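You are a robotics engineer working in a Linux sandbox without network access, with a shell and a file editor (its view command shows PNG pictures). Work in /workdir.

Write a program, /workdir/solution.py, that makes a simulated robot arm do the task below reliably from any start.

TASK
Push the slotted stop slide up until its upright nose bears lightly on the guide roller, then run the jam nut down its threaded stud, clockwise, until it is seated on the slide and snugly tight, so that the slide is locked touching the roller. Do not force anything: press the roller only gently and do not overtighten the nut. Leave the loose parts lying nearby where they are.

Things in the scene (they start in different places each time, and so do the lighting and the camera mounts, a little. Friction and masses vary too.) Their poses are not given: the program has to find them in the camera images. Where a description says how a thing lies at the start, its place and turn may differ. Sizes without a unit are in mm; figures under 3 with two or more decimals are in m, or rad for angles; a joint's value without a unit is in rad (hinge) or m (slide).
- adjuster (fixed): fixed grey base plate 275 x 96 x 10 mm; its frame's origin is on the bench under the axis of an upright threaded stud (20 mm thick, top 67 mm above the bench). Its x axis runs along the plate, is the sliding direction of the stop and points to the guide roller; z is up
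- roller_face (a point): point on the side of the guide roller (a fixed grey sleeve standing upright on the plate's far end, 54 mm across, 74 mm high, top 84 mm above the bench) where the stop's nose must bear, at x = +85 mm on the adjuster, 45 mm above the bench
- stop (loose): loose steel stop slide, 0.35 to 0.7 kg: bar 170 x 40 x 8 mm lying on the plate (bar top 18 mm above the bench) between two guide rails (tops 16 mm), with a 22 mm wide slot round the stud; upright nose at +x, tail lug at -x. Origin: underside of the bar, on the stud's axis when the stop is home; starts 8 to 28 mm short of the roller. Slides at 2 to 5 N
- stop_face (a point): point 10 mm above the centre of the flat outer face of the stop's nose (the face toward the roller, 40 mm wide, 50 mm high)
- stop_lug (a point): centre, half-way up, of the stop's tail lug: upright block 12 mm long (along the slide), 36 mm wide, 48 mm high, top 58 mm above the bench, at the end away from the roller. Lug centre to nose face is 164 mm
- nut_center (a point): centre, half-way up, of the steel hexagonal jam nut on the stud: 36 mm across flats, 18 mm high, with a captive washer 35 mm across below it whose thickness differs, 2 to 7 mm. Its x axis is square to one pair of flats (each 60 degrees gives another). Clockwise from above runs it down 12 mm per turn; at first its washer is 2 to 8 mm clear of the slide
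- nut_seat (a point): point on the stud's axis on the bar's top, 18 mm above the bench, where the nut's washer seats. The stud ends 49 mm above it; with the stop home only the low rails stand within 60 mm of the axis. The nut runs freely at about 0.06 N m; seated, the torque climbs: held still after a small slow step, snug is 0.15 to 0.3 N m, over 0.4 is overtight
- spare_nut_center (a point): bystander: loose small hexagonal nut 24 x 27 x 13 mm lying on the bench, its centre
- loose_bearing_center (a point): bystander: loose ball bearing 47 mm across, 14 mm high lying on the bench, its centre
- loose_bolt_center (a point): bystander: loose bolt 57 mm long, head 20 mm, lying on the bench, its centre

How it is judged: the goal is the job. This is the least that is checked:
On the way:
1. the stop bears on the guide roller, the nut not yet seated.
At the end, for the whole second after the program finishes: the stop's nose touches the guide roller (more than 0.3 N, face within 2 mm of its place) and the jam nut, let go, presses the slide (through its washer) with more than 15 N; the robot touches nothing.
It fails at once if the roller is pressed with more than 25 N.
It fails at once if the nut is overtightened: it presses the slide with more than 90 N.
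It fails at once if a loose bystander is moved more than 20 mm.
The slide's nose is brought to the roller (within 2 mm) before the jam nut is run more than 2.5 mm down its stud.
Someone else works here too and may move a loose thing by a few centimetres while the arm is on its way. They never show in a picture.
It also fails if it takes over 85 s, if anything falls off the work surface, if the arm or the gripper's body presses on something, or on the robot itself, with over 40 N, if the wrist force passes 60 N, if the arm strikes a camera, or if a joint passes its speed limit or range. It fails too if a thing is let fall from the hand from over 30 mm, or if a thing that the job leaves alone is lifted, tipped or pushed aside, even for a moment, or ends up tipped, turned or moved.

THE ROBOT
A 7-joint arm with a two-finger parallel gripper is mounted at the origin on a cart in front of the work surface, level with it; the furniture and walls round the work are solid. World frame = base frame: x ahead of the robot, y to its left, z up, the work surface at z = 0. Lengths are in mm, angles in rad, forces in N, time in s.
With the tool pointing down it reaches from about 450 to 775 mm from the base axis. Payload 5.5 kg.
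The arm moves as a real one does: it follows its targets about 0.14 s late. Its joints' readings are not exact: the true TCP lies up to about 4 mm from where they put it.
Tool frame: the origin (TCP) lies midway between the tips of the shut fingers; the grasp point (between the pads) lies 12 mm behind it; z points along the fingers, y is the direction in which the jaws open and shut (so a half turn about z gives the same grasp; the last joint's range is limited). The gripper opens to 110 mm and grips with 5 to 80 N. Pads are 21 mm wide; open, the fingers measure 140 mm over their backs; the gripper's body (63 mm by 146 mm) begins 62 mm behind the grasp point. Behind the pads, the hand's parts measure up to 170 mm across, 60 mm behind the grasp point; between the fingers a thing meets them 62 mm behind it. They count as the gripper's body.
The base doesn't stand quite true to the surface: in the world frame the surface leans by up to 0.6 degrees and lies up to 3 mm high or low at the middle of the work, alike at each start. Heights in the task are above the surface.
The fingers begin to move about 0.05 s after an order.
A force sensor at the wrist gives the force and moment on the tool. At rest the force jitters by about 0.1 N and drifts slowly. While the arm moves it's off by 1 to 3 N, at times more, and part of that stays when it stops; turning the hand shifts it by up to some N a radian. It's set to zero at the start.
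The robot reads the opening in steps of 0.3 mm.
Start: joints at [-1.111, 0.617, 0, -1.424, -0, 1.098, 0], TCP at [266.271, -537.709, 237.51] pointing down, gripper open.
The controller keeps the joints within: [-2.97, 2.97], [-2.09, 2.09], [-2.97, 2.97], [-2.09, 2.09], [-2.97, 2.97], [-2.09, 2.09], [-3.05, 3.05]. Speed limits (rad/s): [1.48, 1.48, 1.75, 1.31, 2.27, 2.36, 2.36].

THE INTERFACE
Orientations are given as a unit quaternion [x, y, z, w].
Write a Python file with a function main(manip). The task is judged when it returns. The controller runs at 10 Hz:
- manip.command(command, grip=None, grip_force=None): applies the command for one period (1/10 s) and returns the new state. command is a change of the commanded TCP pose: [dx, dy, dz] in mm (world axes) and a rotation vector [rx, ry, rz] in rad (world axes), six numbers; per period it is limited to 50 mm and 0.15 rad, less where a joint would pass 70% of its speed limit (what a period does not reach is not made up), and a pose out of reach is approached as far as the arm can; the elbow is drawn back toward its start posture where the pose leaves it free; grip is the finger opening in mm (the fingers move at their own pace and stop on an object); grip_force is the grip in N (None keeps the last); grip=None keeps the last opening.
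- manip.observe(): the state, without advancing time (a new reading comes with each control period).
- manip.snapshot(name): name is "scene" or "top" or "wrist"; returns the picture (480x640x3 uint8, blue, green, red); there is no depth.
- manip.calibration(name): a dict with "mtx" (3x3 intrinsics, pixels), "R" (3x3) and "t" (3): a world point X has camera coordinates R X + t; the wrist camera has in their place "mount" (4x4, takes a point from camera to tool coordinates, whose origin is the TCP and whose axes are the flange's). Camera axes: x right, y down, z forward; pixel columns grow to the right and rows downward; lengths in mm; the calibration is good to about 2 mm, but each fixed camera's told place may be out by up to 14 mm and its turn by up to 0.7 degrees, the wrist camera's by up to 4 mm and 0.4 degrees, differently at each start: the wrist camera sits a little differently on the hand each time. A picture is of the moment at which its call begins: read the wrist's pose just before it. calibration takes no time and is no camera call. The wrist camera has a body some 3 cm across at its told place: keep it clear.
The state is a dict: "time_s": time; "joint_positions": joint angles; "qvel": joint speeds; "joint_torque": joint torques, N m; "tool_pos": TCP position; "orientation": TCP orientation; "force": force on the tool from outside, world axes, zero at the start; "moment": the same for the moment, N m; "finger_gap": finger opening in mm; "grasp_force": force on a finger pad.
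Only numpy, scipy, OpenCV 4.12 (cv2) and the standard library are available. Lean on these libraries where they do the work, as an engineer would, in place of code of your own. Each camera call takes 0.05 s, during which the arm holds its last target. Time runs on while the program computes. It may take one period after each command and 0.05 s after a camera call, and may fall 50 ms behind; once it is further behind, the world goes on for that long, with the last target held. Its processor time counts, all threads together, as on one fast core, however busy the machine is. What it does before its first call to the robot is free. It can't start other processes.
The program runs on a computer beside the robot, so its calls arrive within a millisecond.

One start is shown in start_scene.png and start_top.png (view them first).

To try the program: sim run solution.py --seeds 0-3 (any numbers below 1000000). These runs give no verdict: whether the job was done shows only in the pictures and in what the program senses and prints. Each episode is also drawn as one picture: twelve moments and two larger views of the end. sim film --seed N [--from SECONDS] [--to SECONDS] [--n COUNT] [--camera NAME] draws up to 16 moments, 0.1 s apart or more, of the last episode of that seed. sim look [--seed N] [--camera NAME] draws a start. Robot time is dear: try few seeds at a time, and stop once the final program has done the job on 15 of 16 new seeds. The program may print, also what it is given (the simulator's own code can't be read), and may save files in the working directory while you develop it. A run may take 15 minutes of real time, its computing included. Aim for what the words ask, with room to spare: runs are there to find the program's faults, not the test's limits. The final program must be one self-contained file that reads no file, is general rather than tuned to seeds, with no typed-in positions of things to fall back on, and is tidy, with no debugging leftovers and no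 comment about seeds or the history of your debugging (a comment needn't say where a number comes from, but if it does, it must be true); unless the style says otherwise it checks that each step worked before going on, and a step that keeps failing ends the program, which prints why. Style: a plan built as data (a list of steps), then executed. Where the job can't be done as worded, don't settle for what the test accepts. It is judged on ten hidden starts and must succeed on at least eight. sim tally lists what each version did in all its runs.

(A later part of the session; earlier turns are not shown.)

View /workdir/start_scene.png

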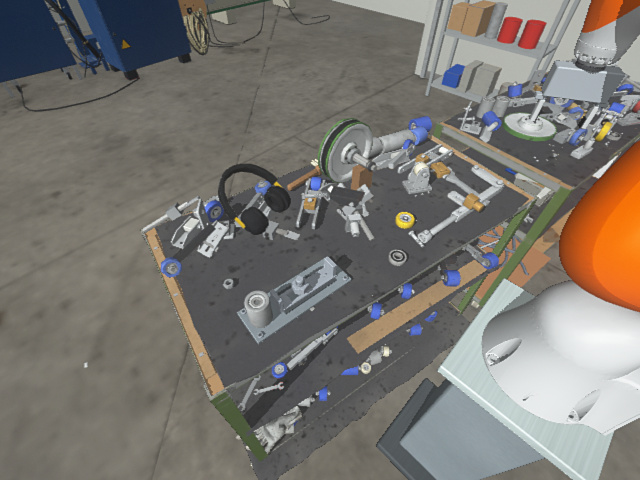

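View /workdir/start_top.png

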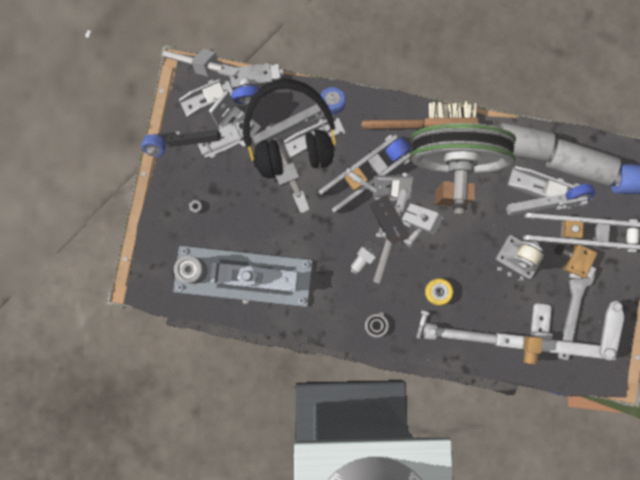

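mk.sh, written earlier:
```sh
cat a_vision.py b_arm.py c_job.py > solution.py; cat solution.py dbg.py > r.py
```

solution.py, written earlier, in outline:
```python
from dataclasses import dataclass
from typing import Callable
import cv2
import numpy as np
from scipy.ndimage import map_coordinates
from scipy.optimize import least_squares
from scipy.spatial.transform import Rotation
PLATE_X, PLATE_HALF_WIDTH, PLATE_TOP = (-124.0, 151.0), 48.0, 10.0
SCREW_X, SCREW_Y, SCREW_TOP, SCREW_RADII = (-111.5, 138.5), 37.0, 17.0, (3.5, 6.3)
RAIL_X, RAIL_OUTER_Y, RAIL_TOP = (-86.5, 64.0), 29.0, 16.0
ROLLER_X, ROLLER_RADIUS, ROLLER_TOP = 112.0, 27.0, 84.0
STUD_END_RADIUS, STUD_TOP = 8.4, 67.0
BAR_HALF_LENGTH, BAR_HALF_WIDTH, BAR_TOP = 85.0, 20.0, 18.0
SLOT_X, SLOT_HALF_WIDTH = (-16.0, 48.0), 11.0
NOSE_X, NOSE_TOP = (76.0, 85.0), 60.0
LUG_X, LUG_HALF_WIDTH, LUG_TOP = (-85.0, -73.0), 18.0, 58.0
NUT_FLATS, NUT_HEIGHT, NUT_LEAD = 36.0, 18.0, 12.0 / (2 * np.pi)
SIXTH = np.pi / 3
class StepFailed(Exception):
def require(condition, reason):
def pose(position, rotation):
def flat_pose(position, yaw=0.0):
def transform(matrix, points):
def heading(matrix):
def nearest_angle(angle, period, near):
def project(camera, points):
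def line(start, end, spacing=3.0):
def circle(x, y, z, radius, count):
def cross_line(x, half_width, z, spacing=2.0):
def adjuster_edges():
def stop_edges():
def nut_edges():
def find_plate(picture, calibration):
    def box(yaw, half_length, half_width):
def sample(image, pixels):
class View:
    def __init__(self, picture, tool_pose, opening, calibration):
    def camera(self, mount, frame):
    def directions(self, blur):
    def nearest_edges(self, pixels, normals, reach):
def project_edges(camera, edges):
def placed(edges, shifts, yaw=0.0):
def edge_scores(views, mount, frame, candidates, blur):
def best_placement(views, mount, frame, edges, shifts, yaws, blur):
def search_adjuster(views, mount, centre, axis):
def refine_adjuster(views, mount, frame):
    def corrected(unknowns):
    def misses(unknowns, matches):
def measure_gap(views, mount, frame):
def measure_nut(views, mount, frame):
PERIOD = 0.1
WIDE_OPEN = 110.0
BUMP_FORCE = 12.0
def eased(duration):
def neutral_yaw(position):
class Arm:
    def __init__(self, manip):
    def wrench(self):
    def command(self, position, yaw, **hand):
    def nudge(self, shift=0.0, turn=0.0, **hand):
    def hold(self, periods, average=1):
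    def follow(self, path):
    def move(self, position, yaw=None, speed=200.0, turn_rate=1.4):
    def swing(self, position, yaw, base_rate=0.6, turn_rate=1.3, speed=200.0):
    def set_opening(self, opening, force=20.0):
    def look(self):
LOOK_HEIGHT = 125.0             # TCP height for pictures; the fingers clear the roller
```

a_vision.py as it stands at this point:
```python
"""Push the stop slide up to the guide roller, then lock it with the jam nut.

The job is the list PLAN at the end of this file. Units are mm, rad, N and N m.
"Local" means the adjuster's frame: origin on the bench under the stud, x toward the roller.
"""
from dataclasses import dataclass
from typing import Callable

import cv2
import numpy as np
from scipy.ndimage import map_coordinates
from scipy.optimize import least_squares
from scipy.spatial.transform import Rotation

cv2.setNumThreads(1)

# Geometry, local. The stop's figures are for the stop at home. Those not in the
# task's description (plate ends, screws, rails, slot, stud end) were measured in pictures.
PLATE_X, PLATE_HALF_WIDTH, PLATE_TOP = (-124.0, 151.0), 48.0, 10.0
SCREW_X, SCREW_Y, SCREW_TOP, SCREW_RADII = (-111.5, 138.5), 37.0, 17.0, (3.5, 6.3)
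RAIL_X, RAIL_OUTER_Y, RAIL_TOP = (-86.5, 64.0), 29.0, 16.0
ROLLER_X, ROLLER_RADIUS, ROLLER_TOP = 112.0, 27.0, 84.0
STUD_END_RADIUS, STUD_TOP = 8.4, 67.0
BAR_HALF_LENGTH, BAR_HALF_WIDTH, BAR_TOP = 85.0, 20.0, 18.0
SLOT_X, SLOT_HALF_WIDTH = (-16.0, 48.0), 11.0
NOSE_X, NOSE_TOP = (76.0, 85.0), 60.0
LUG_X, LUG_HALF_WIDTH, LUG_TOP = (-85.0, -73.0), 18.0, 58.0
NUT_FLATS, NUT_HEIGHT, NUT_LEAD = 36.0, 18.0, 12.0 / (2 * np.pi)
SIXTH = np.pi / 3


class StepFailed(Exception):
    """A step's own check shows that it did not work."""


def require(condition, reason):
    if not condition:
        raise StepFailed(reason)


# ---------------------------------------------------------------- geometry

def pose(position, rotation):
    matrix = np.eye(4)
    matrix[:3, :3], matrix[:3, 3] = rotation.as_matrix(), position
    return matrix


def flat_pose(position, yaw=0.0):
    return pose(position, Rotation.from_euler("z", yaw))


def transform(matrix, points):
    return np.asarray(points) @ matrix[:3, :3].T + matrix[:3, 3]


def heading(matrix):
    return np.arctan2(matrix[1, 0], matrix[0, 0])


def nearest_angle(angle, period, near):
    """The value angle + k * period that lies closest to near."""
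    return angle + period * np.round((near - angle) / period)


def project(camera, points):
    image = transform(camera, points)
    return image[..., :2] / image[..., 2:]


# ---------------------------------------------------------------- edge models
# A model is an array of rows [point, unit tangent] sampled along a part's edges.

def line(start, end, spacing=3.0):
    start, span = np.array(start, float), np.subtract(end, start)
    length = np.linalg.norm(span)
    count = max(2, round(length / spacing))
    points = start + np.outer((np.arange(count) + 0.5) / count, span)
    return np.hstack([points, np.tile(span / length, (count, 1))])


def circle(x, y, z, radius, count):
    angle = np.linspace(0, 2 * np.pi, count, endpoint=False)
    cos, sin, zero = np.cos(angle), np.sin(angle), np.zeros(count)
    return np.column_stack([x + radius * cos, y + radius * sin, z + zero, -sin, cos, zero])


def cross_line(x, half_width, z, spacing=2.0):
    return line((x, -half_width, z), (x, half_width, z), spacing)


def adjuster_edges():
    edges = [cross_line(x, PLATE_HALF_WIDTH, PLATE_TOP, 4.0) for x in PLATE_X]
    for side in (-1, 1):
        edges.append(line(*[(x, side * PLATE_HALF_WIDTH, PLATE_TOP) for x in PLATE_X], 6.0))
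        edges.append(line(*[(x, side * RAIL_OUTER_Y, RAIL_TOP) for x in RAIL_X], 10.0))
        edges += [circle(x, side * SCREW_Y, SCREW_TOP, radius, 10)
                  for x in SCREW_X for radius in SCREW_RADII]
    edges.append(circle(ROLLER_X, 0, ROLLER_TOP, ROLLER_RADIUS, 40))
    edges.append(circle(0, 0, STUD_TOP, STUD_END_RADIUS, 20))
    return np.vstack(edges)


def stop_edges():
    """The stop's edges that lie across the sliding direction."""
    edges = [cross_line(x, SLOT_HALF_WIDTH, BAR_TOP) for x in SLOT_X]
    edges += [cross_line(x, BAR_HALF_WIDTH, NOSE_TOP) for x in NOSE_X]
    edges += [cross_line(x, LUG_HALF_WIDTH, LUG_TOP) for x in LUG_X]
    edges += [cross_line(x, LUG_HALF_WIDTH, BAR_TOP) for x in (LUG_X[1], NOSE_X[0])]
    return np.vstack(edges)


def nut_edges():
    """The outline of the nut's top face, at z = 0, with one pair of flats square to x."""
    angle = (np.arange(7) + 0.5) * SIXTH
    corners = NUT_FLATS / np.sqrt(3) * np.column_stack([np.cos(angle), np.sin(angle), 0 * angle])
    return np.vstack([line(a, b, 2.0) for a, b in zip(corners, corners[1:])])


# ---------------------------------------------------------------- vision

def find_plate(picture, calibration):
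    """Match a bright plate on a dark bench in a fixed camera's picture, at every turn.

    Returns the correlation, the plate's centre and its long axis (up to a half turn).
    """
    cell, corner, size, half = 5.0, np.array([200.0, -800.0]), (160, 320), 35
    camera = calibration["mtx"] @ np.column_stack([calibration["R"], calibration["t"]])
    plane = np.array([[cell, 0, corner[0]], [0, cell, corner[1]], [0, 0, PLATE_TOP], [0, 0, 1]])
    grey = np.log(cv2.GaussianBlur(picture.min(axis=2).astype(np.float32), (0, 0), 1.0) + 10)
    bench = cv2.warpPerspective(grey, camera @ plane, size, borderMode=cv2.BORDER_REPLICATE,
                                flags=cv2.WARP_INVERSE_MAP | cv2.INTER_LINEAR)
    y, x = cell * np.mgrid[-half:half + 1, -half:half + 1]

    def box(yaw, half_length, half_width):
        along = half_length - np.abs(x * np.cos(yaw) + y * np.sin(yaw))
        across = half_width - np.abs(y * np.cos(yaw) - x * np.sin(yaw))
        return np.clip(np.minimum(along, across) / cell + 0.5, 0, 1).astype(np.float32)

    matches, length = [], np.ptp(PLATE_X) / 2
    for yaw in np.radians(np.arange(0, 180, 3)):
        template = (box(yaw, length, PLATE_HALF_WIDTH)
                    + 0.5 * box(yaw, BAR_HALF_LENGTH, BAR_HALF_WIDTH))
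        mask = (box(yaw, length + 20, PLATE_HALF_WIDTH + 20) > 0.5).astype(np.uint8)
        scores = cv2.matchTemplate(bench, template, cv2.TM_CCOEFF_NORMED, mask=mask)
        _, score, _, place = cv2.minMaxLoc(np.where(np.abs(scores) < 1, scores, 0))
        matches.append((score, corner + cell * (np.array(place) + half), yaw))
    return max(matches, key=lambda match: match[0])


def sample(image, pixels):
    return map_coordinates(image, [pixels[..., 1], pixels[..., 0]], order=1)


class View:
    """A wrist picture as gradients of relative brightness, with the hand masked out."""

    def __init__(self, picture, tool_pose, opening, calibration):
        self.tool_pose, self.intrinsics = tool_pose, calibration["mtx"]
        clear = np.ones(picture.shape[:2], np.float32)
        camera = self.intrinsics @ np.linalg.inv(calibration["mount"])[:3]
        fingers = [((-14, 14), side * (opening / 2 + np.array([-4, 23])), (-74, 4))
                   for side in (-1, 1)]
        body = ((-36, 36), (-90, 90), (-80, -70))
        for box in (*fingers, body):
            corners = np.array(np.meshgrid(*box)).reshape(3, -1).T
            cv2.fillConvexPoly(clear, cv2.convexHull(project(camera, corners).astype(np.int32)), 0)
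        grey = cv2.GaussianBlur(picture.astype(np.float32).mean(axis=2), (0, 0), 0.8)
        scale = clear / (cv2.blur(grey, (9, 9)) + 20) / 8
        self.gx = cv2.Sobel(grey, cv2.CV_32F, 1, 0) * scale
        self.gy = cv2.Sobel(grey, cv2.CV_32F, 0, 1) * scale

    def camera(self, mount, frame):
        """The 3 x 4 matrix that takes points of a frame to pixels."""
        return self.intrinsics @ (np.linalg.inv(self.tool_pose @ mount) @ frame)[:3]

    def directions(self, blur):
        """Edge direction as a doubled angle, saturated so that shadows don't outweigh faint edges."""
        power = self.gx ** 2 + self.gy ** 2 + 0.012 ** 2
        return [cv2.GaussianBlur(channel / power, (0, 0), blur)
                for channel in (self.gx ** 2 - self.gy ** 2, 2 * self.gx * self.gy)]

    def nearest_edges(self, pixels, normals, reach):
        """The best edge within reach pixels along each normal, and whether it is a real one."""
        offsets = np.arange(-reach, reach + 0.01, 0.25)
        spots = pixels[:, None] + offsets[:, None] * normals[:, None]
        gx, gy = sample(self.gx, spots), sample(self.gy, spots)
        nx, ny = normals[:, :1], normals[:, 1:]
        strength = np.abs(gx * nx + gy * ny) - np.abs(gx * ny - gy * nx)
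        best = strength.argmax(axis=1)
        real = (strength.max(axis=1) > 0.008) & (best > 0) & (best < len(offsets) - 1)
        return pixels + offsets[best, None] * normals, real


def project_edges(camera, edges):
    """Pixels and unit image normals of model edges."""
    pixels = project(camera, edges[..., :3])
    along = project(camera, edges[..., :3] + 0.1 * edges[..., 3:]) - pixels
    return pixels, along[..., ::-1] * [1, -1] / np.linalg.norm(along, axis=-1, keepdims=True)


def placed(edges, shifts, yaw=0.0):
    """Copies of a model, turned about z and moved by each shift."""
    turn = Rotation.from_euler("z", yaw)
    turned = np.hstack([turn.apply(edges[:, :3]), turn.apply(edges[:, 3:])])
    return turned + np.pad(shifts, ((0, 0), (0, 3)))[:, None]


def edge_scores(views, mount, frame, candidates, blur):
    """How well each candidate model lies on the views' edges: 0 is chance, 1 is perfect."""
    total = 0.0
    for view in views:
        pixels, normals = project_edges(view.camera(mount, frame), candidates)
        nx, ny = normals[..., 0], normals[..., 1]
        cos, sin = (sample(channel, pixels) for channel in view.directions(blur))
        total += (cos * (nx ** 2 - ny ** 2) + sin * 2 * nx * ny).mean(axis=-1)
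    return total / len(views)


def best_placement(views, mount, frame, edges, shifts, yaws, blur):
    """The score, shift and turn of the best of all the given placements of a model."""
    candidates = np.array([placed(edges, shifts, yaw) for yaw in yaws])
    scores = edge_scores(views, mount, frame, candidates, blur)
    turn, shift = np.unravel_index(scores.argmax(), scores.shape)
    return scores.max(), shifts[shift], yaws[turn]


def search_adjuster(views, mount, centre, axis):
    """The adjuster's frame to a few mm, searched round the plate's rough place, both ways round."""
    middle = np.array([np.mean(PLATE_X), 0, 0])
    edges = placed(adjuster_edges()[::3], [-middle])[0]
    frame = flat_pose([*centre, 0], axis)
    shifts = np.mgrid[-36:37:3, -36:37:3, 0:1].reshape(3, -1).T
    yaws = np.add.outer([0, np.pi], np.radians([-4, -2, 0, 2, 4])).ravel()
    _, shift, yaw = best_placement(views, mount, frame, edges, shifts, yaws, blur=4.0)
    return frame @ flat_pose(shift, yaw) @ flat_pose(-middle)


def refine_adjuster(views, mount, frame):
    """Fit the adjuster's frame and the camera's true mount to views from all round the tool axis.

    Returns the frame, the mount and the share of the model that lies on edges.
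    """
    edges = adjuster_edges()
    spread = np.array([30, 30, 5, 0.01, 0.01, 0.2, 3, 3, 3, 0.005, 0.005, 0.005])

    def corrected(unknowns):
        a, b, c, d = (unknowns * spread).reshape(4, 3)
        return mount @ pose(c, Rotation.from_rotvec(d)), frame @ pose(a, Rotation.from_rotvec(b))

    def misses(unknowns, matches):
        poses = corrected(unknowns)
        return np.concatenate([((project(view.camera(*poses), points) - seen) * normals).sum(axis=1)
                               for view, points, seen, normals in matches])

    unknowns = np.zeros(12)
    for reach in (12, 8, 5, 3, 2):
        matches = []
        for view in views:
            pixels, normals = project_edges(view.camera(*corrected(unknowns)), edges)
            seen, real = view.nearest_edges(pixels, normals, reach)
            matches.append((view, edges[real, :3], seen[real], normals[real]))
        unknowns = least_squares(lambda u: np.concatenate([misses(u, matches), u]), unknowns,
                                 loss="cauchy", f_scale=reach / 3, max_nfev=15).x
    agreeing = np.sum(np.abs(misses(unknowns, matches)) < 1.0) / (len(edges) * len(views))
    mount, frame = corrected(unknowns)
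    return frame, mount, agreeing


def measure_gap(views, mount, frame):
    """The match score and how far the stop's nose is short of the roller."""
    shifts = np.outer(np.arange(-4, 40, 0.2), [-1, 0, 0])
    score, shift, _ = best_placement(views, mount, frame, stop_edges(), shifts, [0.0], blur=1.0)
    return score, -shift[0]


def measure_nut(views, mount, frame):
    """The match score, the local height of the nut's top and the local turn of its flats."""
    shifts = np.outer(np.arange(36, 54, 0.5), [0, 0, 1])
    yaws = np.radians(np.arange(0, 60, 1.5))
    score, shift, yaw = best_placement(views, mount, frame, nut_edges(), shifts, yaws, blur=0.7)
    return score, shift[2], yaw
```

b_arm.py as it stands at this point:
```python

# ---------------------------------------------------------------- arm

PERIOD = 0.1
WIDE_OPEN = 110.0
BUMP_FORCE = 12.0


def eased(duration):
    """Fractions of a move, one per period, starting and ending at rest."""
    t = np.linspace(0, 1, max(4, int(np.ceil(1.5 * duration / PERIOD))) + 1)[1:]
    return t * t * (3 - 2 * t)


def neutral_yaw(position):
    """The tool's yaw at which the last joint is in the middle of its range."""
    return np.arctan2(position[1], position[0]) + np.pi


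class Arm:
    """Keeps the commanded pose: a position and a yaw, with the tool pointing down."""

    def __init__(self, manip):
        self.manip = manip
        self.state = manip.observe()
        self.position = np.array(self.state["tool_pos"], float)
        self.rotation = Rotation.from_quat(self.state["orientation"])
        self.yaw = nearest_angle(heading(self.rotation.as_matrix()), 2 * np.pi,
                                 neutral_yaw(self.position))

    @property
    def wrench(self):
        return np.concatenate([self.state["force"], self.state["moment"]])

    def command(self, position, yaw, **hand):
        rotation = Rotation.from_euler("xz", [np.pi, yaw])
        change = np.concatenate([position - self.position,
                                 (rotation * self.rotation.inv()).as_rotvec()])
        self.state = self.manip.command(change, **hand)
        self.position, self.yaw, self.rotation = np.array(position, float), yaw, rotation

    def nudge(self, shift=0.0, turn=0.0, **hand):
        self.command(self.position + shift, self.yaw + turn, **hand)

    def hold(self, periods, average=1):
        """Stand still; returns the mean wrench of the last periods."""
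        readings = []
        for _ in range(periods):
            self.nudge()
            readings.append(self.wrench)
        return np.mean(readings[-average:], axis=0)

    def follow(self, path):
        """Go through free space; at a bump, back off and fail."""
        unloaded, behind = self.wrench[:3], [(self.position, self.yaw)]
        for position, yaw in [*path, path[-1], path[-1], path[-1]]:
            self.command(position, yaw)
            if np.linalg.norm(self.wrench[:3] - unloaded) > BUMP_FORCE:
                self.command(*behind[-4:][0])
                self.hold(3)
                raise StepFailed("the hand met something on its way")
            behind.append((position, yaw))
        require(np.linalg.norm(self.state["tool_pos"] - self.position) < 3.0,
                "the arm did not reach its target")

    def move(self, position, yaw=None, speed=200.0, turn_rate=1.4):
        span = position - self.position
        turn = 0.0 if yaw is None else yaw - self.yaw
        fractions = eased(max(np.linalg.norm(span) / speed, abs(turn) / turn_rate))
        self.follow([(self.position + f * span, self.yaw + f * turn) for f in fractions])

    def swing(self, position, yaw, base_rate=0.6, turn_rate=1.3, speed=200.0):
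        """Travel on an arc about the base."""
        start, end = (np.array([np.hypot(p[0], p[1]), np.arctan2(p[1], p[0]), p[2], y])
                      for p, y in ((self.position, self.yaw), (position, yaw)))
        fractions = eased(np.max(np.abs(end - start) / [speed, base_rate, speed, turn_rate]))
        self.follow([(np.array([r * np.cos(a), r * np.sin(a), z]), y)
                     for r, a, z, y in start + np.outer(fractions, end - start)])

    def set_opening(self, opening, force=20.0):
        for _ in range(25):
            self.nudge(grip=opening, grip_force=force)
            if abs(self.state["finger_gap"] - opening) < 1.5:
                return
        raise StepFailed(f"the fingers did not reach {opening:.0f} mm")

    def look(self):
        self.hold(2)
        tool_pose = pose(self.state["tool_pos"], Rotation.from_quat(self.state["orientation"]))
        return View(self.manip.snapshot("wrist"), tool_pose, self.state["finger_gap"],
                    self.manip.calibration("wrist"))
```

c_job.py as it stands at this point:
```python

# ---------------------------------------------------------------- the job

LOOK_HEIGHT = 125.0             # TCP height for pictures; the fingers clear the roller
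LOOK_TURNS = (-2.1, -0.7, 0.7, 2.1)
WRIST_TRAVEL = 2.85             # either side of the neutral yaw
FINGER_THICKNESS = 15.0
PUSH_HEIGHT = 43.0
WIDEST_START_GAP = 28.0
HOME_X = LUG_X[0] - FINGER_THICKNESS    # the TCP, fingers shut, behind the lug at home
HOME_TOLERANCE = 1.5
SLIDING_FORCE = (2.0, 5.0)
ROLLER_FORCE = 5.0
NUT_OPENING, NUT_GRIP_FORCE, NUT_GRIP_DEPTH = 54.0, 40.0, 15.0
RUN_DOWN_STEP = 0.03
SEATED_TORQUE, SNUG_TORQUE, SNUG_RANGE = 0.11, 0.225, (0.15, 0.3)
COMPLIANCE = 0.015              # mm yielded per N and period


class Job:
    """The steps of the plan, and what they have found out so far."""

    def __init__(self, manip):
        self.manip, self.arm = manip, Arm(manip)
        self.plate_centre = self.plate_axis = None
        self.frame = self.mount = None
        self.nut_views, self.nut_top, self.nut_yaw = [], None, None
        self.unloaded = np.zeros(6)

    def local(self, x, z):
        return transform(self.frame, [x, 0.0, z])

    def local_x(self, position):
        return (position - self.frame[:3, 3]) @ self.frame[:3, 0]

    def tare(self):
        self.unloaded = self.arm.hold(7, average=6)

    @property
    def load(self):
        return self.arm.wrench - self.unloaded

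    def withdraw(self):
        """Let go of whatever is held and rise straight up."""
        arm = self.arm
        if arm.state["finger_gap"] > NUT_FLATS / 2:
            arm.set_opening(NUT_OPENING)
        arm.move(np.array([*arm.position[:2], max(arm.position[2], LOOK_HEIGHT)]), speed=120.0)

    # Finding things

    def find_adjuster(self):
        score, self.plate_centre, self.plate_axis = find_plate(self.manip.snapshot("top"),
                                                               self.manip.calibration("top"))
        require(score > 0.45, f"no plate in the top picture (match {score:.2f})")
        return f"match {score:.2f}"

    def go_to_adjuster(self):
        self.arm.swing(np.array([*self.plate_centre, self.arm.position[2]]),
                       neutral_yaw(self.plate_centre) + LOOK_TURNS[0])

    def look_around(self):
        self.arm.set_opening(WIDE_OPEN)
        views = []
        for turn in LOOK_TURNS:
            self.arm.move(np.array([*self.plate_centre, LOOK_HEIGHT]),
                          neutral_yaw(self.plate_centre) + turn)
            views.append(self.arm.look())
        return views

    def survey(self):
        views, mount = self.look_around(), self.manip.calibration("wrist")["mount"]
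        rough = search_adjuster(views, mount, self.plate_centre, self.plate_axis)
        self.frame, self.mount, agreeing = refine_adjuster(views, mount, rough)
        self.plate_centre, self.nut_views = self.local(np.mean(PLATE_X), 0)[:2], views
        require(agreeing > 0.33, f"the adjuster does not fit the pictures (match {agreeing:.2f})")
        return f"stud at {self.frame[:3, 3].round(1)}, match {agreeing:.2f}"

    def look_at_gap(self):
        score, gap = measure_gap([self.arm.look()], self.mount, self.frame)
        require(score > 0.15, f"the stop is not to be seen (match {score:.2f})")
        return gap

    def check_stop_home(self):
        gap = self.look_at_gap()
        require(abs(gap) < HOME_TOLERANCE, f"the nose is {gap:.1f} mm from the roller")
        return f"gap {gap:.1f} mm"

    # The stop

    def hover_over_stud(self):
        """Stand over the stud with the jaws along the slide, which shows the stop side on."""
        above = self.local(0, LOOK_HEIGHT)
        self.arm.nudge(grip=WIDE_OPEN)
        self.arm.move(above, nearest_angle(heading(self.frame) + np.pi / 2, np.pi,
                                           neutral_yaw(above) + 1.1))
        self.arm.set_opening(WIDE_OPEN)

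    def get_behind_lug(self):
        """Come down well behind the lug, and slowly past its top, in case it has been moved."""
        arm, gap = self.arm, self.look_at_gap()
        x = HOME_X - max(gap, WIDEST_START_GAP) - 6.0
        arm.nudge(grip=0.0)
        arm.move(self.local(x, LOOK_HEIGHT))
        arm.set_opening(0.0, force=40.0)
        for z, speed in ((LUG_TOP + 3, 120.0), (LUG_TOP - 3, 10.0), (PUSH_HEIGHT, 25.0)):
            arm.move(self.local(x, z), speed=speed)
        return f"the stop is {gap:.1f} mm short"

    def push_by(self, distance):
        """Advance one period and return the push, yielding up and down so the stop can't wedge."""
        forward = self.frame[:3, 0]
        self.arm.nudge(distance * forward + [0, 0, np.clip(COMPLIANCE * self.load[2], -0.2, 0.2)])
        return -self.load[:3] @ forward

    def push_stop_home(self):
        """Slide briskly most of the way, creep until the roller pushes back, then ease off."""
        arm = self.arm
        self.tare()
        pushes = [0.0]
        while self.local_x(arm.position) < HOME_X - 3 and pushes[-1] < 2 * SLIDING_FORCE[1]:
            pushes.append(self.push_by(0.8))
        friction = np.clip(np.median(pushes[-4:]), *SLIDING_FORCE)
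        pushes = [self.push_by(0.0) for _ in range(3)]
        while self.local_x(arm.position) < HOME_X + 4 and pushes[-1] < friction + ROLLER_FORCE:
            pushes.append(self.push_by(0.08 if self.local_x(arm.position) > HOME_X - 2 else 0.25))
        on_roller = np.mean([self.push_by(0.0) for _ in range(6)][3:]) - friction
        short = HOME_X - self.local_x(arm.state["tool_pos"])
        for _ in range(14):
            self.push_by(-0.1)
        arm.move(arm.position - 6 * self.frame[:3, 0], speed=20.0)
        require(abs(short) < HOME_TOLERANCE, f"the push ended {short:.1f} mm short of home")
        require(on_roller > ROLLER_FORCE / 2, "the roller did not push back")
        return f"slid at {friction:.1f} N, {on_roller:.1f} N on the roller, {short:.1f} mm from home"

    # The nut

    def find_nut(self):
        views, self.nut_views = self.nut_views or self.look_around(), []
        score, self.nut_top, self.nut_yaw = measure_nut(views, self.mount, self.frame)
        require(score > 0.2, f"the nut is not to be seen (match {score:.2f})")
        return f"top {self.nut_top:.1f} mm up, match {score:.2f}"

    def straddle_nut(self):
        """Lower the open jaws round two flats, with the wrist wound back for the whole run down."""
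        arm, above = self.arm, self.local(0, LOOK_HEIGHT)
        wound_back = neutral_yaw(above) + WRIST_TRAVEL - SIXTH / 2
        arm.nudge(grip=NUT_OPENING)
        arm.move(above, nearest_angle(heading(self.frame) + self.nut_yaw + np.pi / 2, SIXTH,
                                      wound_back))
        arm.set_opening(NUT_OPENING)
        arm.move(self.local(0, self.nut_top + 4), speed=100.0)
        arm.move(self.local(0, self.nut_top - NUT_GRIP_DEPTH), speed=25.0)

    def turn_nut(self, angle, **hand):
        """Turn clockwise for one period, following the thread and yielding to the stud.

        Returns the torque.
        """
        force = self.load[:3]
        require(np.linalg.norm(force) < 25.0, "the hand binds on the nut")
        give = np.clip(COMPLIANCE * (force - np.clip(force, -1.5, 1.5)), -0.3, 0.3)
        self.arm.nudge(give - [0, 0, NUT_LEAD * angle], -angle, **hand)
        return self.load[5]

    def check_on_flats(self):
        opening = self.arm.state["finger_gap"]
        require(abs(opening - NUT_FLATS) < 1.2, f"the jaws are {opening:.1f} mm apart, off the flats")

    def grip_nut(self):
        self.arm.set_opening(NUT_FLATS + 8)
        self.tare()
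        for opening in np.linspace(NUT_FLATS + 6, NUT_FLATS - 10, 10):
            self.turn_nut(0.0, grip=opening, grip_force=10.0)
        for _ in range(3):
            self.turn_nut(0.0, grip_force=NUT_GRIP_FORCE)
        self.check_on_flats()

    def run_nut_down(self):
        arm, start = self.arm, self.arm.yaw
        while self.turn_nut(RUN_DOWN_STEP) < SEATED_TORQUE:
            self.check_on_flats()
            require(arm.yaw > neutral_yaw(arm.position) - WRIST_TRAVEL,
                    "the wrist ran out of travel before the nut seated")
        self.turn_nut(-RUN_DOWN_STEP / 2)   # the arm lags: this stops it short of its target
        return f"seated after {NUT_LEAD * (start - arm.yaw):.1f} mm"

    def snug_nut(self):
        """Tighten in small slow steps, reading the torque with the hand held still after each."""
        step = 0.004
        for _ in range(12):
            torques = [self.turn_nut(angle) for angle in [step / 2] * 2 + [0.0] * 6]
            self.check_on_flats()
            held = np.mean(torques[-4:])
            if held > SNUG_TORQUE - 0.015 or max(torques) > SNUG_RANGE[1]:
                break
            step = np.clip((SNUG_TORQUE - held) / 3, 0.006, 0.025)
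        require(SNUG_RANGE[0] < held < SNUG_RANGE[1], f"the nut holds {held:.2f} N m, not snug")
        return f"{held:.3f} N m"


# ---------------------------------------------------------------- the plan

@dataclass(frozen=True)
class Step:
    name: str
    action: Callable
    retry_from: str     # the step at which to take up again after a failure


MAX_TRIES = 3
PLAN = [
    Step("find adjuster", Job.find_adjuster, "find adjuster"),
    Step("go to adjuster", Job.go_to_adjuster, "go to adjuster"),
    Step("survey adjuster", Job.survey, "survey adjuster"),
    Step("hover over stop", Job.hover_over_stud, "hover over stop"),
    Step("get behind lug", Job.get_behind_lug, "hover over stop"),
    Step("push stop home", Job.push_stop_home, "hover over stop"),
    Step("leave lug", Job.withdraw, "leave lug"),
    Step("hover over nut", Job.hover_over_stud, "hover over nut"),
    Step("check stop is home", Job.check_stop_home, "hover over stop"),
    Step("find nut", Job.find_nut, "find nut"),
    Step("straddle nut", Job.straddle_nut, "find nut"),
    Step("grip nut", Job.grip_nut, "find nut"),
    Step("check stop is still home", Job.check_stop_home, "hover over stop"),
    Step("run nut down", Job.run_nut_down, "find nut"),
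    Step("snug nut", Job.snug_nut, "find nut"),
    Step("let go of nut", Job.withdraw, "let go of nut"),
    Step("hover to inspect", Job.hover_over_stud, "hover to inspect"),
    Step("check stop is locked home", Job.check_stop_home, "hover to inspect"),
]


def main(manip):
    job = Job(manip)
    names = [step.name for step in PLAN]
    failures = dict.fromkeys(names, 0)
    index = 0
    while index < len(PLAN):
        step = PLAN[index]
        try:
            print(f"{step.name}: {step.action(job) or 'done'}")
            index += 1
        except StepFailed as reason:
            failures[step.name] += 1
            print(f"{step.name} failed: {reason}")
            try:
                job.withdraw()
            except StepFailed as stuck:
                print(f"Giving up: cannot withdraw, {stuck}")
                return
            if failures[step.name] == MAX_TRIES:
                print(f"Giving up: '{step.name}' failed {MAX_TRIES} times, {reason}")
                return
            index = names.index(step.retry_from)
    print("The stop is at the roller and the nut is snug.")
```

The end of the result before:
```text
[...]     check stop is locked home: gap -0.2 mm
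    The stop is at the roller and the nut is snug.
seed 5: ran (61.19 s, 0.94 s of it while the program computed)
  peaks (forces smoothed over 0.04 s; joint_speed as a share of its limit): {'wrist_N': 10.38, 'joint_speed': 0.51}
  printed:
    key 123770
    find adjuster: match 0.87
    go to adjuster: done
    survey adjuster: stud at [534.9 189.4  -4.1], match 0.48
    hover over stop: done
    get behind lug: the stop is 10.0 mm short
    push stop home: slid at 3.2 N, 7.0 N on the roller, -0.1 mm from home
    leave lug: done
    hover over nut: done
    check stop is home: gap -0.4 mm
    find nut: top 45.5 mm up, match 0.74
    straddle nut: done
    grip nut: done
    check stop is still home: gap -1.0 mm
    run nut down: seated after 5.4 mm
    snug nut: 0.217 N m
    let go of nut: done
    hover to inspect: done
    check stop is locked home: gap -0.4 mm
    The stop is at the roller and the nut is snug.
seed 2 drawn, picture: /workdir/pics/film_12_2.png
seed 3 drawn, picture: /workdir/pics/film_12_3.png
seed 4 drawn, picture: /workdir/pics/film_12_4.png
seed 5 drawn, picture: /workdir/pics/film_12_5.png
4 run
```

```bash
cd /workdir; cat > an.py <<'E'
from solution import *
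import pickle,sys
np.set_printoptions(precision=2,suppress=True,linewidth=220)
for k in sys.argv[1:]:
    log,pics=pickle.load(open(f'd/r_{k}.pkl','rb'))
    g=[i for i,l in enumerate(log) if l[2]['grasp_force']>35 and l[2]['finger_gap']>30]
    T=np.array([l[2]['moment'][2] for l in log]); z=T[g[0]-17:g[0]-10].mean()
    print(k,'tare',z.round(3),'after',T[g[-1]+4:g[-1]+14].mean().round(3),'free',(np.median(T[g])-z).round(3),'freemax',(T[g[4:-55]].max()-z).round(3),'peak',(T[g].max()-z).round(3)); print(T[g[-1]-40:g[-1]+4]-z)
    W=[p for p in pics if p[0]=='wrist']; M=W[0][3]['mount']
    V=[View(im,pose(s['tool_pos'],Rotation.from_quat(s['orientation'])),s['finger_gap'],c) for n,s,im,c in W]
    sc,c,a=find_plate(*pics[0][2:])
    fr,m,ag=refine_adjuster(V[:4],M,search_adjuster(V[:4],M,c,a))
    flip=fr@flat_pose([27,0,0],np.pi)
    im=pics[0][2].copy(); cal=pics[0][3]; P=cal['mtx']@np.c_[cal['R'],cal['t']]
    cv2.circle(im,project(P,np.r_[c,10]).astype(int),80,(80,80,80),-1)
    yaw=heading(Rotation.from_quat(log[g[-1]][2]['orientation']).as_matrix())
    n=measure_nut(V[-1:],m,fr)
    print('coarse',round(sc,2),'without plate',round(find_plate(im,cal)[0],2),'err',c-transform(fr,[13.5,0,0])[:2],np.degrees(a-heading(fr)).round(1),'fit',ag.round(2),'flipped',refine_adjuster(V[:4],M,flip)[2].round(2),'gaps',np.array([measure_gap([v],m,fr) for v in V[4:]]).ravel(),'nut after release vs hand, deg',np.degrees(nearest_angle(heading(fr)+n[2]+np.pi/2-yaw,SIXTH,0)).round(1),n[1])
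E
python3 an.py 132587 113117 127859 123770
```

```text
132587 tare -0.007 after 0.002 free 0.063 freemax 0.076 peak 0.24
[0.06 0.07 0.06 0.08 0.06 0.06 0.06 0.06 0.07 0.06 0.08 0.07 0.06 0.08 0.08 0.13 0.15 0.15 0.16 0.17 0.15 0.16 0.14 0.17 0.15 0.18 0.18 0.22 0.21 0.19 0.17 0.18 0.2  0.22 0.22 0.24 0.23 0.24 0.24 0.23 0.23 0.01 0.01
 0.03]
coarse 0.68 without plate 0.65 err [8.69 5.77] 0.6 fit 0.5 flipped 0.45 gaps [ 0.82 15.8   0.67 -0.2   0.32 -1.    0.71  0.  ] nut after release vs hand, deg 0.5 41.5
113117 tare -0.003 after 0.003 free 0.066 freemax 0.07 peak 0.241
[0.05 0.06 0.06 0.06 0.07 0.08 0.1  0.11 0.13 0.13 0.12 0.12 0.14 0.15 0.13 0.15 0.15 0.14 0.17 0.18 0.19 0.19 0.19 0.19 0.18 0.16 0.2  0.24 0.22 0.2  0.2  0.22 0.21 0.22 0.23 0.24 0.21 0.22 0.22 0.22 0.23 0.01 0.
 0.  ]
coarse 0.8 without plate 0.58 err [ -2.09 -13.61] -1.0 fit 0.47 flipped 0.43 gaps [ 0.6  27.2   0.57 -0.4   0.35 -0.8   0.58 -0.4 ] nut after release vs hand, deg 0.1 43.5
127859 tare -0.007 after -0.012 free 0.056 freemax 0.072 peak 0.241
[ 0.05  0.05  0.06  0.05  0.05  0.05  0.06  0.06  0.06  0.05  0.04  0.05  0.06  0.06  0.05  0.06  0.06  0.05  0.06  0.05  0.05  0.05  0.05  0.05  0.06  0.05  0.05  0.07  0.04  0.08  0.09  0.18  0.22  0.23  0.24  0.21
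  0.22  0.24  0.23  0.24  0.23  0.01 -0.02  0.  ]
coarse 0.79 without plate 0.6 err [-13.99   6.17] -0.5 fit 0.49 flipped 0.42 gaps [ 0.8  20.6   0.76 -0.2   0.43 -0.8   0.76 -0.2 ] nut after release vs hand, deg 1.6 41.0
123770 tare -0.004 after -0.034 free 0.034 freemax 0.064 peak 0.226
[ 0.02  0.04  0.03  0.04  0.04  0.02  0.02  0.    0.03  0.04  0.02  0.03  0.03  0.04  0.09  0.13  0.17  0.17  0.17  0.17  0.18  0.19  0.18  0.19  0.18  0.16  0.18  0.21  0.18  0.19  0.2   0.21  0.2   0.22  0.18  0.19
  0.22  0.21  0.22  0.21  0.23 -0.03 -0.04 -0.04]
coarse 0.87 without plate 0.62 err [-4.59  2.1 ] -1.4 fit 0.48 flipped 0.41 gaps [ 0.84 10.    0.79 -0.4   0.47 -1.    0.79 -0.4 ] nut after release vs hand, deg 1.7 40.5
```

```bash
cd /workdir; python3 - <<'E'
s=open('a_vision.py').read()
# --- plate candidates
s=s.replace('''def find_plate(picture, calibration):
    """Match a bright plate on a dark bench in a fixed camera's picture, at every turn.

    Returns the correlation, the plate's centre and its long axis (up to a half turn).
    """''','''def plate_candidates(picture, calibration, count=6):
    """Match a bright plate on a dark bench in a fixed camera's picture, at every turn.

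    Returns the best peaks, each as correlation, centre and long axis (up to a half turn).
    """''')
s=s.replace('''    matches, length = [], np.ptp(PLATE_X) / 2
    for yaw in np.radians(np.arange(0, 180, 3)):''','''    scores, yaws, length = [], np.radians(np.arange(0, 180, 3)), np.ptp(PLATE_X) / 2
    for yaw in yaws:''')
a=s.index("        scores = cv2.matchTemplate");b=s.index("def sample(")
s=s[:a]+'''        scores.append(cv2.matchTemplate(bench, template, cv2.TM_CCOEFF_NORMED, mask=mask))
    scores = np.where(np.abs(scores) < 1, scores, 0)
    peaks = np.argwhere(scores == maximum_filter(scores, 9, mode=("wrap", "nearest", "nearest")))
    best = peaks[np.argsort(-scores[tuple(peaks.T)])[:count]]
    return [(scores[turn, row, column], corner + cell * (np.array([column, row]) + half), yaws[turn])
            for turn, row, column in best]


def outside_hand(shape, opening, calibration):
    """A mask of the wrist picture that is 0 on the fingers and the gripper's body."""
    mask = np.ones(shape, np.float32)
    camera = calibration["mtx"] @ np.linalg.inv(calibration["mount"])[:3]
    fingers = [((-14, 14), side * (opening / 2 + np.array([-4, 23])), (-74, 4)) for side in (-1, 1)]
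    body = ((-36, 36), (-90, 90), (-80, -70))
    for box in (*fingers, body):
        corners = np.array(np.meshgrid(*box)).reshape(3, -1).T
        cv2.fillConvexPoly(mask, cv2.convexHull(project(camera, corners).astype(np.int32)), 0)
    return mask


'''+s[b:]
a=s.index('    """A wrist picture as');b=s.index("        grey = cv2.GaussianBlur(picture.astype")
s=s[:a]+'''    """A picture as gradients of relative brightness, and the pose of what carries its camera."""

    def __init__(self, picture, carrier, intrinsics, mask=1.0):
        self.carrier, self.intrinsics = carrier, intrinsics
'''+s[b:]
s=s.replace("scale = clear /","scale = mask /").replace("self.tool_pose @ mount","self.carrier @ mount").replace("import map_coordinates","import map_coordinates, maximum_filter")
a=s.index("def search_adjuster");b=s.index("def refine_adjuster")
s=s[:a]+'''def search_adjuster(views, mount, centre, axis, reach, spacing, blur):
    """The best score and frame of the adjuster on a grid round the plate's rough place."""
    middle = np.array([np.mean(PLATE_X), 0, 0])
    edges = placed(adjuster_edges()[::2], [-middle])[0]
    frame = flat_pose([*centre, 0], axis)
    grid = np.arange(-reach, reach + spacing / 2, spacing)
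    shifts = np.array(np.meshgrid(grid, grid, 0)).reshape(3, -1).T
    yaws = np.radians([-3, -1.5, 0, 1.5, 3])
    score, shift, yaw = best_placement(views, mount, frame, edges, shifts, yaws, blur)
    return score, frame @ flat_pose(shift, yaw) @ flat_pose(-middle)


def find_plate(picture, calibration):
    """Score, centre and long axis of the candidate that is best by brightness and edges together."""
    camera = np.linalg.inv(pose(calibration["t"], Rotation.from_matrix(calibration["R"])))
    views, rated = [View(picture, camera, calibration["mtx"])], []
    for correlation, centre, axis in plate_candidates(picture, calibration):
        on_edges = max(search_adjuster(views, np.eye(4), centre, way, 9, 1.5, blur=0.5)[0]
                       for way in (axis, axis + np.pi))
        rated.append(((correlation + 2 * on_edges) / 3, centre, axis))
    return max(rated, key=lambda candidate: candidate[0])


'''+s[b:]
a=s.index("def measure_nut")
s=s[:a]+'''def locate_adjuster(views, mount, centre, axis):
    """Fit the plate both ways round and keep the way in which the roller and the stop show best."""
    def evidence(fit):
        frame, true_mount, _ = fit
        return (edge_scores(views, true_mount, frame, roller_edges(), blur=1.0)
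                + measure_gap(views, true_mount, frame)[0])

    starts = [search_adjuster(views, mount, centre, way, 36, 3, blur=4.0)[1]
              for way in (axis, axis + np.pi)]
    return max((refine_adjuster(views, mount, start) for start in starts), key=evidence)


'''+s[a:]
s=s.replace("    edges.append(circle(ROLLER_X, 0, ROLLER_TOP, ROLLER_RADIUS, 40))\n","    edges.append(roller_edges())\n").replace("def adjuster_edges","def roller_edges():\n    return circle(ROLLER_X, 0, ROLLER_TOP, ROLLER_RADIUS, 40)\n\n\ndef adjuster_edges")
open('a_vision.py','w').write(s)

s=open('b_arm.py').read()
a=s.index("        return View(")
s=s[:a]+'''        picture, calibration = self.manip.snapshot("wrist"), self.manip.calibration("wrist")
        mask = outside_hand(picture.shape[:2], self.state["finger_gap"], calibration)
        return View(picture, tool_pose, calibration["mtx"], mask)

'''
open('b_arm.py','w').write(s)

s=open('c_job.py').read()
s=s.replace('''        rough = search_adjuster(views, mount, self.plate_centre, self.plate_axis)
        self.frame, self.mount, agreeing = refine_adjuster(views, mount, rough)
''','''        self.frame, self.mount, agreeing = locate_adjuster(views, mount, self.plate_centre,
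                                                           self.plate_axis)
''')
s=s.replace("require(abs(gap) < HOME_TOLERANCE,","require(-2 * HOME_TOLERANCE < gap < HOME_TOLERANCE,\n               ")
s=s.replace("SEATED_TORQUE, SNUG_TORQUE, SNUG_RANGE = 0.11, 0.225, (0.15, 0.3)","FREE_TORQUE, SEATED_TORQUE, SNUG_TORQUE, SNUG_RANGE = 0.06, 0.10, 0.225, (0.15, 0.3)")
s=s.replace("score > 0.45","score > 0.3")
a=s.index("    def run_nut_down");b=s.index("\n\n# ---------------------------------------------------------------- the plan")
s=s[:a]+'''    def held_torque(self):
        return np.mean([self.turn_nut(0.0) for _ in range(6)][2:])

    def spin_until_resisted(self):
        """Turn, gathering speed, until the torque climbs.

        The sensor's zero wanders as the hand turns, so it is trimmed against the free-running torque.
        """
        arm, torques, step = self.arm, [], RUN_DOWN_STEP / 10
        while not torques or torques[-1] < SEATED_TORQUE:
            torques.append(self.turn_nut(step))
            step = min(RUN_DOWN_STEP, step + RUN_DOWN_STEP / 10)
            if len(torques) > 12:
                self.unloaded[5] += 0.05 * (torques[-6] - FREE_TORQUE)
            self.check_on_flats()
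            require(arm.yaw > neutral_yaw(arm.position) - WRIST_TRAVEL,
                    "the wrist ran out of travel before the nut seated")
        self.turn_nut(-step / 2)    # the arm lags, so this only stops it short of its target

    def run_nut_down(self):
        start = self.arm.yaw
        for _ in range(6):
            self.spin_until_resisted()
            if self.held_torque() > SEATED_TORQUE:
                return f"seated after {NUT_LEAD * (start - self.arm.yaw):.1f} mm"
        raise StepFailed("the nut keeps catching without seating")

    def snug_nut(self):
        """Tighten in small slow steps, reading the torque with the hand held still after each."""
        step = 0.004
        for _ in range(10):
            for _ in range(2):
                self.turn_nut(step / 2)
            held = self.held_torque()
            self.check_on_flats()
            if held > SNUG_RANGE[1]:
                step = -0.08
            elif held < SNUG_TORQUE - 0.015:
                step = np.clip((SNUG_TORQUE - held) / 3, 0.006, 0.025)
            else:
                break
        require(SNUG_RANGE[0] < held < SNUG_RANGE[1], f"the nut holds {held:.2f} N m, not snug")
        return f"{held:.3f} N m"
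'''+s[b:]
open('c_job.py','w').write(s)
E
sh mk.sh; mkdir -p L; for s in $(seq 20 59); do f=$(sim look --seed $s --camera top | awk '{print $2}'); cp $f L/$s.png; done
cat > t3.py <<'E'
from solution import *
import pickle,glob,time
np.set_printoptions(precision=2,suppress=True,linewidth=220)
cal=pickle.load(open('d/p0_128538.pkl','rb'))['top'][1]
out=[]
for f in sorted(glob.glob('L/*'))+['pics/look_2.png']:
    im=cv2.imread(f);t=time.time()
    V=[View(im,np.linalg.inv(pose(cal["t"], Rotation.from_matrix(cal["R"]))),cal['mtx'])]
    r=[]
    for co,c,a in plate_candidates(im,cal):
        e=max(search_adjuster(V,np.eye(4),c,w,9,1.5,.5)[0] for w in (a,a+np.pi)); r.append([(co+2*e)/3,co,e,*c,a])
    r=np.array(sorted(r)[::-1]); o=[x for x in r if np.hypot(*(x-r[0])[3:5])>25][0];print(f,r[0],o,round(time.time()-t,1))
    P=cal['mtx']@np.c_[cal['R'],cal['t']]
    cv2.polylines(im,[project(P,transform(flat_pose([*r[0,3:5],10],r[0,5]),[[137,48,0],[137,-48,0],[-137,-48,0],[-137,48,0]])).astype(np.int32)],True,(0,0,255))
    out.append(im[160:340,120:400])
cv2.imwrite('m.png',np.vstack([np.hstack(out[i:i+5]) for i in range(0,40,5)]))
for f in glob.glob('d/r_*'):
    log,pics=pickle.load(open(f,'rb'));W=[p for p in pics if p[0]=='wrist'][:4];M=W[0][3]['mount']
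    V=[View(im,pose(s['tool_pos'],Rotation.from_quat(s['orientation'])),c['mtx'],outside_hand(im.shape[:2],s['finger_gap'],c)) for n,s,im,c in W]
    sc,c,a=find_plate(*pics[0][2:]);o=[];t=time.time()
    for w in (a,a+np.pi):
        s0,f0=search_adjuster(V,M,c,w,36,3,4.);fr,m,ag=refine_adjuster(V,M,f0)
        o.append(np.array([s0,np.linalg.norm((fr-f0)[:2,3]),ag,edge_scores(V,m,fr,roller_edges(),1.),measure_gap(V,m,fr)[0]]))
    print(f,*o,time.time()-t)
E
python3 t3.py
```

View /workdir/m.png

```text
L/20.png [  0.65   0.68   0.63 475.   295.     1.57] [  0.32   0.56   0.19 595.   -55.     0.73] 1.1
L/21.png [  0.73   0.84   0.67 495.   290.     1.41] [   0.33    0.56    0.22  660.   -420.      1.15] 0.9
L/22.png [  0.69   0.83   0.62 495.   230.     1.47] [   0.31    0.56    0.18  665.   -435.      1.2 ] 1.0
L/23.png [  0.69   0.7    0.69 535.   255.     1.31] [  0.31   0.53   0.2  600.   -60.     0.47] 0.9
L/24.png [  0.7    0.72   0.69 500.   320.     1.36] [  0.47   0.67   0.36 490.   260.     1.41] 1.0
L/25.png [  0.67   0.75   0.63 540.   275.     1.31] [  0.44   0.64   0.34 525.   215.     1.31] 1.1
L/26.png [  0.71   0.8    0.67 530.   295.     1.26] [  0.47   0.69   0.35 515.   240.     1.26] 1.0
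L/27.png [  0.71   0.85   0.64 505.   335.     1.26] [  0.45   0.61   0.37 520.   385.     1.26] 0.9
L/28.png [  0.76   0.82   0.73 495.   260.     1.31] [   0.34    0.59    0.22  705.   -415.      1.2 ] 1.1
L/29.png [  0.75   0.85   0.7  490.   265.     1.26] [   0.29    0.54    0.17  670.   -440.      1.15] 1.1
L/30.png [  0.74   0.83   0.7  495.   240.     1.41] [   0.33    0.57    0.21  695.   -435.      1.15] 0.8
L/31.png [  0.72   0.85   0.66 450.   245.     1.41] [   0.34    0.58    0.21  695.   -415.      1.2 ] 0.8
L/32.png [  0.75   0.84   0.7  510.   325.     1.62] [  0.46   0.7    0.33 515.   265.     1.62] 0.8
L/33.png [  0.69   0.8    0.63 440.   280.     1.26] [  0.45   0.68   0.34 420.   215.     1.26] 0.8
L/34.png [  0.78   0.85   0.74 510.   270.     1.47] [   0.33    0.59    0.2   725.   -425.      1.2 ] 0.8
L/35.png [  0.67   0.72   0.65 485.   330.     1.62] [  0.43   0.64   0.33 485.   270.     1.62] 0.8
L/36.png [  0.76   0.86   0.71 450.   200.     1.36] [   0.31    0.59    0.18  680.   -450.      1.2 ] 0.8
L/37.png [  0.73   0.82   0.69 450.   225.     1.15] [   0.31    0.56    0.19  670.   -435.      1.15] 0.9
L/38.png [  0.73   0.78   0.71 500.   260.     1.47] [  0.44   0.64   0.34 490.   195.     1.41] 1.0
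L/39.png [  0.7    0.82   0.64 485.   305.     1.41] [  0.49   0.72   0.38 475.   245.     1.41] 0.9
L/40.png [  0.71   0.74   0.69 470.   305.     1.36] [  0.45   0.67   0.34 455.   240.     1.36] 0.9
L/41.png [  0.77   0.88   0.71 425.   230.     1.52] [   0.31    0.58    0.17  665.   -435.      1.15] 1.0
L/42.png [  0.72   0.83   0.66 465.   215.     1.47] [  0.49   0.69   0.38 460.   155.     1.47] 0.9
L/43.png [  0.76   0.88   0.7  540.   240.     1.36] [   0.31    0.54    0.19  710.   -430.      1.2 ] 0.9
L/44.png [  0.75   0.8    0.72 475.   190.     1.62] [  0.45   0.62   0.37 480.   125.     1.62] 1.0
L/45.png [  0.66   0.68   0.66 465.   230.     1.2 ] [   0.32    0.59    0.18  680.   -425.      1.15] 0.9
L/46.png [  0.78   0.87   0.73 495.   200.     1.47] [  0.48   0.69   0.38 490.   135.     1.52] 0.9
L/47.png [  0.75   0.81   0.72 535.   250.     1.41] [   0.32    0.56    0.2   720.   -450.      1.26] 0.9
L/48.png [  0.72   0.85   0.66 485.   255.     1.62] [   0.33    0.59    0.2   685.   -430.      1.2 ] 1.0
L/49.png [  0.77   0.85   0.73 460.   190.     1.47] [   0.28    0.51    0.17  670.   -445.      1.15] 0.9
L/50.png [  0.67   0.7    0.65 470.   305.     1.15] [  0.42   0.59   0.33 445.   245.     1.15] 0.9
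L/51.png [  0.77   0.8    0.76 505.   255.     1.26] [  0.47   0.67   0.38 485.   190.     1.26] 0.8
L/52.png [  0.73   0.78   0.7  470.   225.     1.26] [  0.29   0.55   0.17 595.   -65.     0.73] 0.9
L/53.png [  0.74   0.84   0.69 510.   235.     1.57] [   0.31    0.55    0.18  690.   -460.      1.2 ] 0.8
L/54.png [  0.73   0.85   0.67 480.   260.     1.26] [   0.3     0.58    0.17  685.   -415.      1.15] 0.8
L/55.png [  0.78   0.85   0.75 460.   225.     1.62] [   0.34    0.57    0.23  705.   -410.      1.2 ] 0.8
L/56.png [  0.72   0.78   0.69 490.   270.     1.52] [   0.3     0.54    0.18  695.   -410.      1.15] 0.8
L/57.png [  0.71   0.79   0.66 440.   320.     1.31] [  0.49   0.72   0.38 425.   260.     1.31] 0.9
L/58.png [  0.74   0.86   0.68 495.   225.     1.26] [  0.31   0.49   0.22 620.   530.     2.88] 0.8
L/59.png [  0.72   0.82   0.67 460.   315.     1.26] [  0.46   0.7    0.34 440.   255.     1.26] 0.8
pics/look_2.png [  0.67   0.69   0.65 495.   270.     1.2 ] [  0.42   0.56   0.35 470.   210.     1.2 ] 0.8
d/r_128054.pkl [0.25 1.38 0.49 0.52 0.51] [ 0.19  0.96  0.45 -0.01  0.05] 1.9980676174163818
d/r_128538.pkl [0.22 1.94 0.5  0.43 0.5 ] [0.16 1.67 0.44 0.02 0.04] 1.205430507659912
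d/r_127859.pkl [0.19 1.81 0.49 0.47 0.59] [ 0.14  1.95  0.42 -0.03  0.09] 1.0503034591674805
d/r_132587.pkl [0.25 0.52 0.5  0.48 0.64] [0.18 0.3  0.45 0.02 0.09] 1.4297237396240234
d/r_123770.pkl [0.15 1.69 0.48 0.43 0.66] [0.12 1.34 0.41 0.02 0.18] 1.464355230331421
d/r_113117.pkl [0.23 1.82 0.47 0.33 0.42] [0.17 2.19 0.43 0.01 0.02] 1.0725467205047607
```

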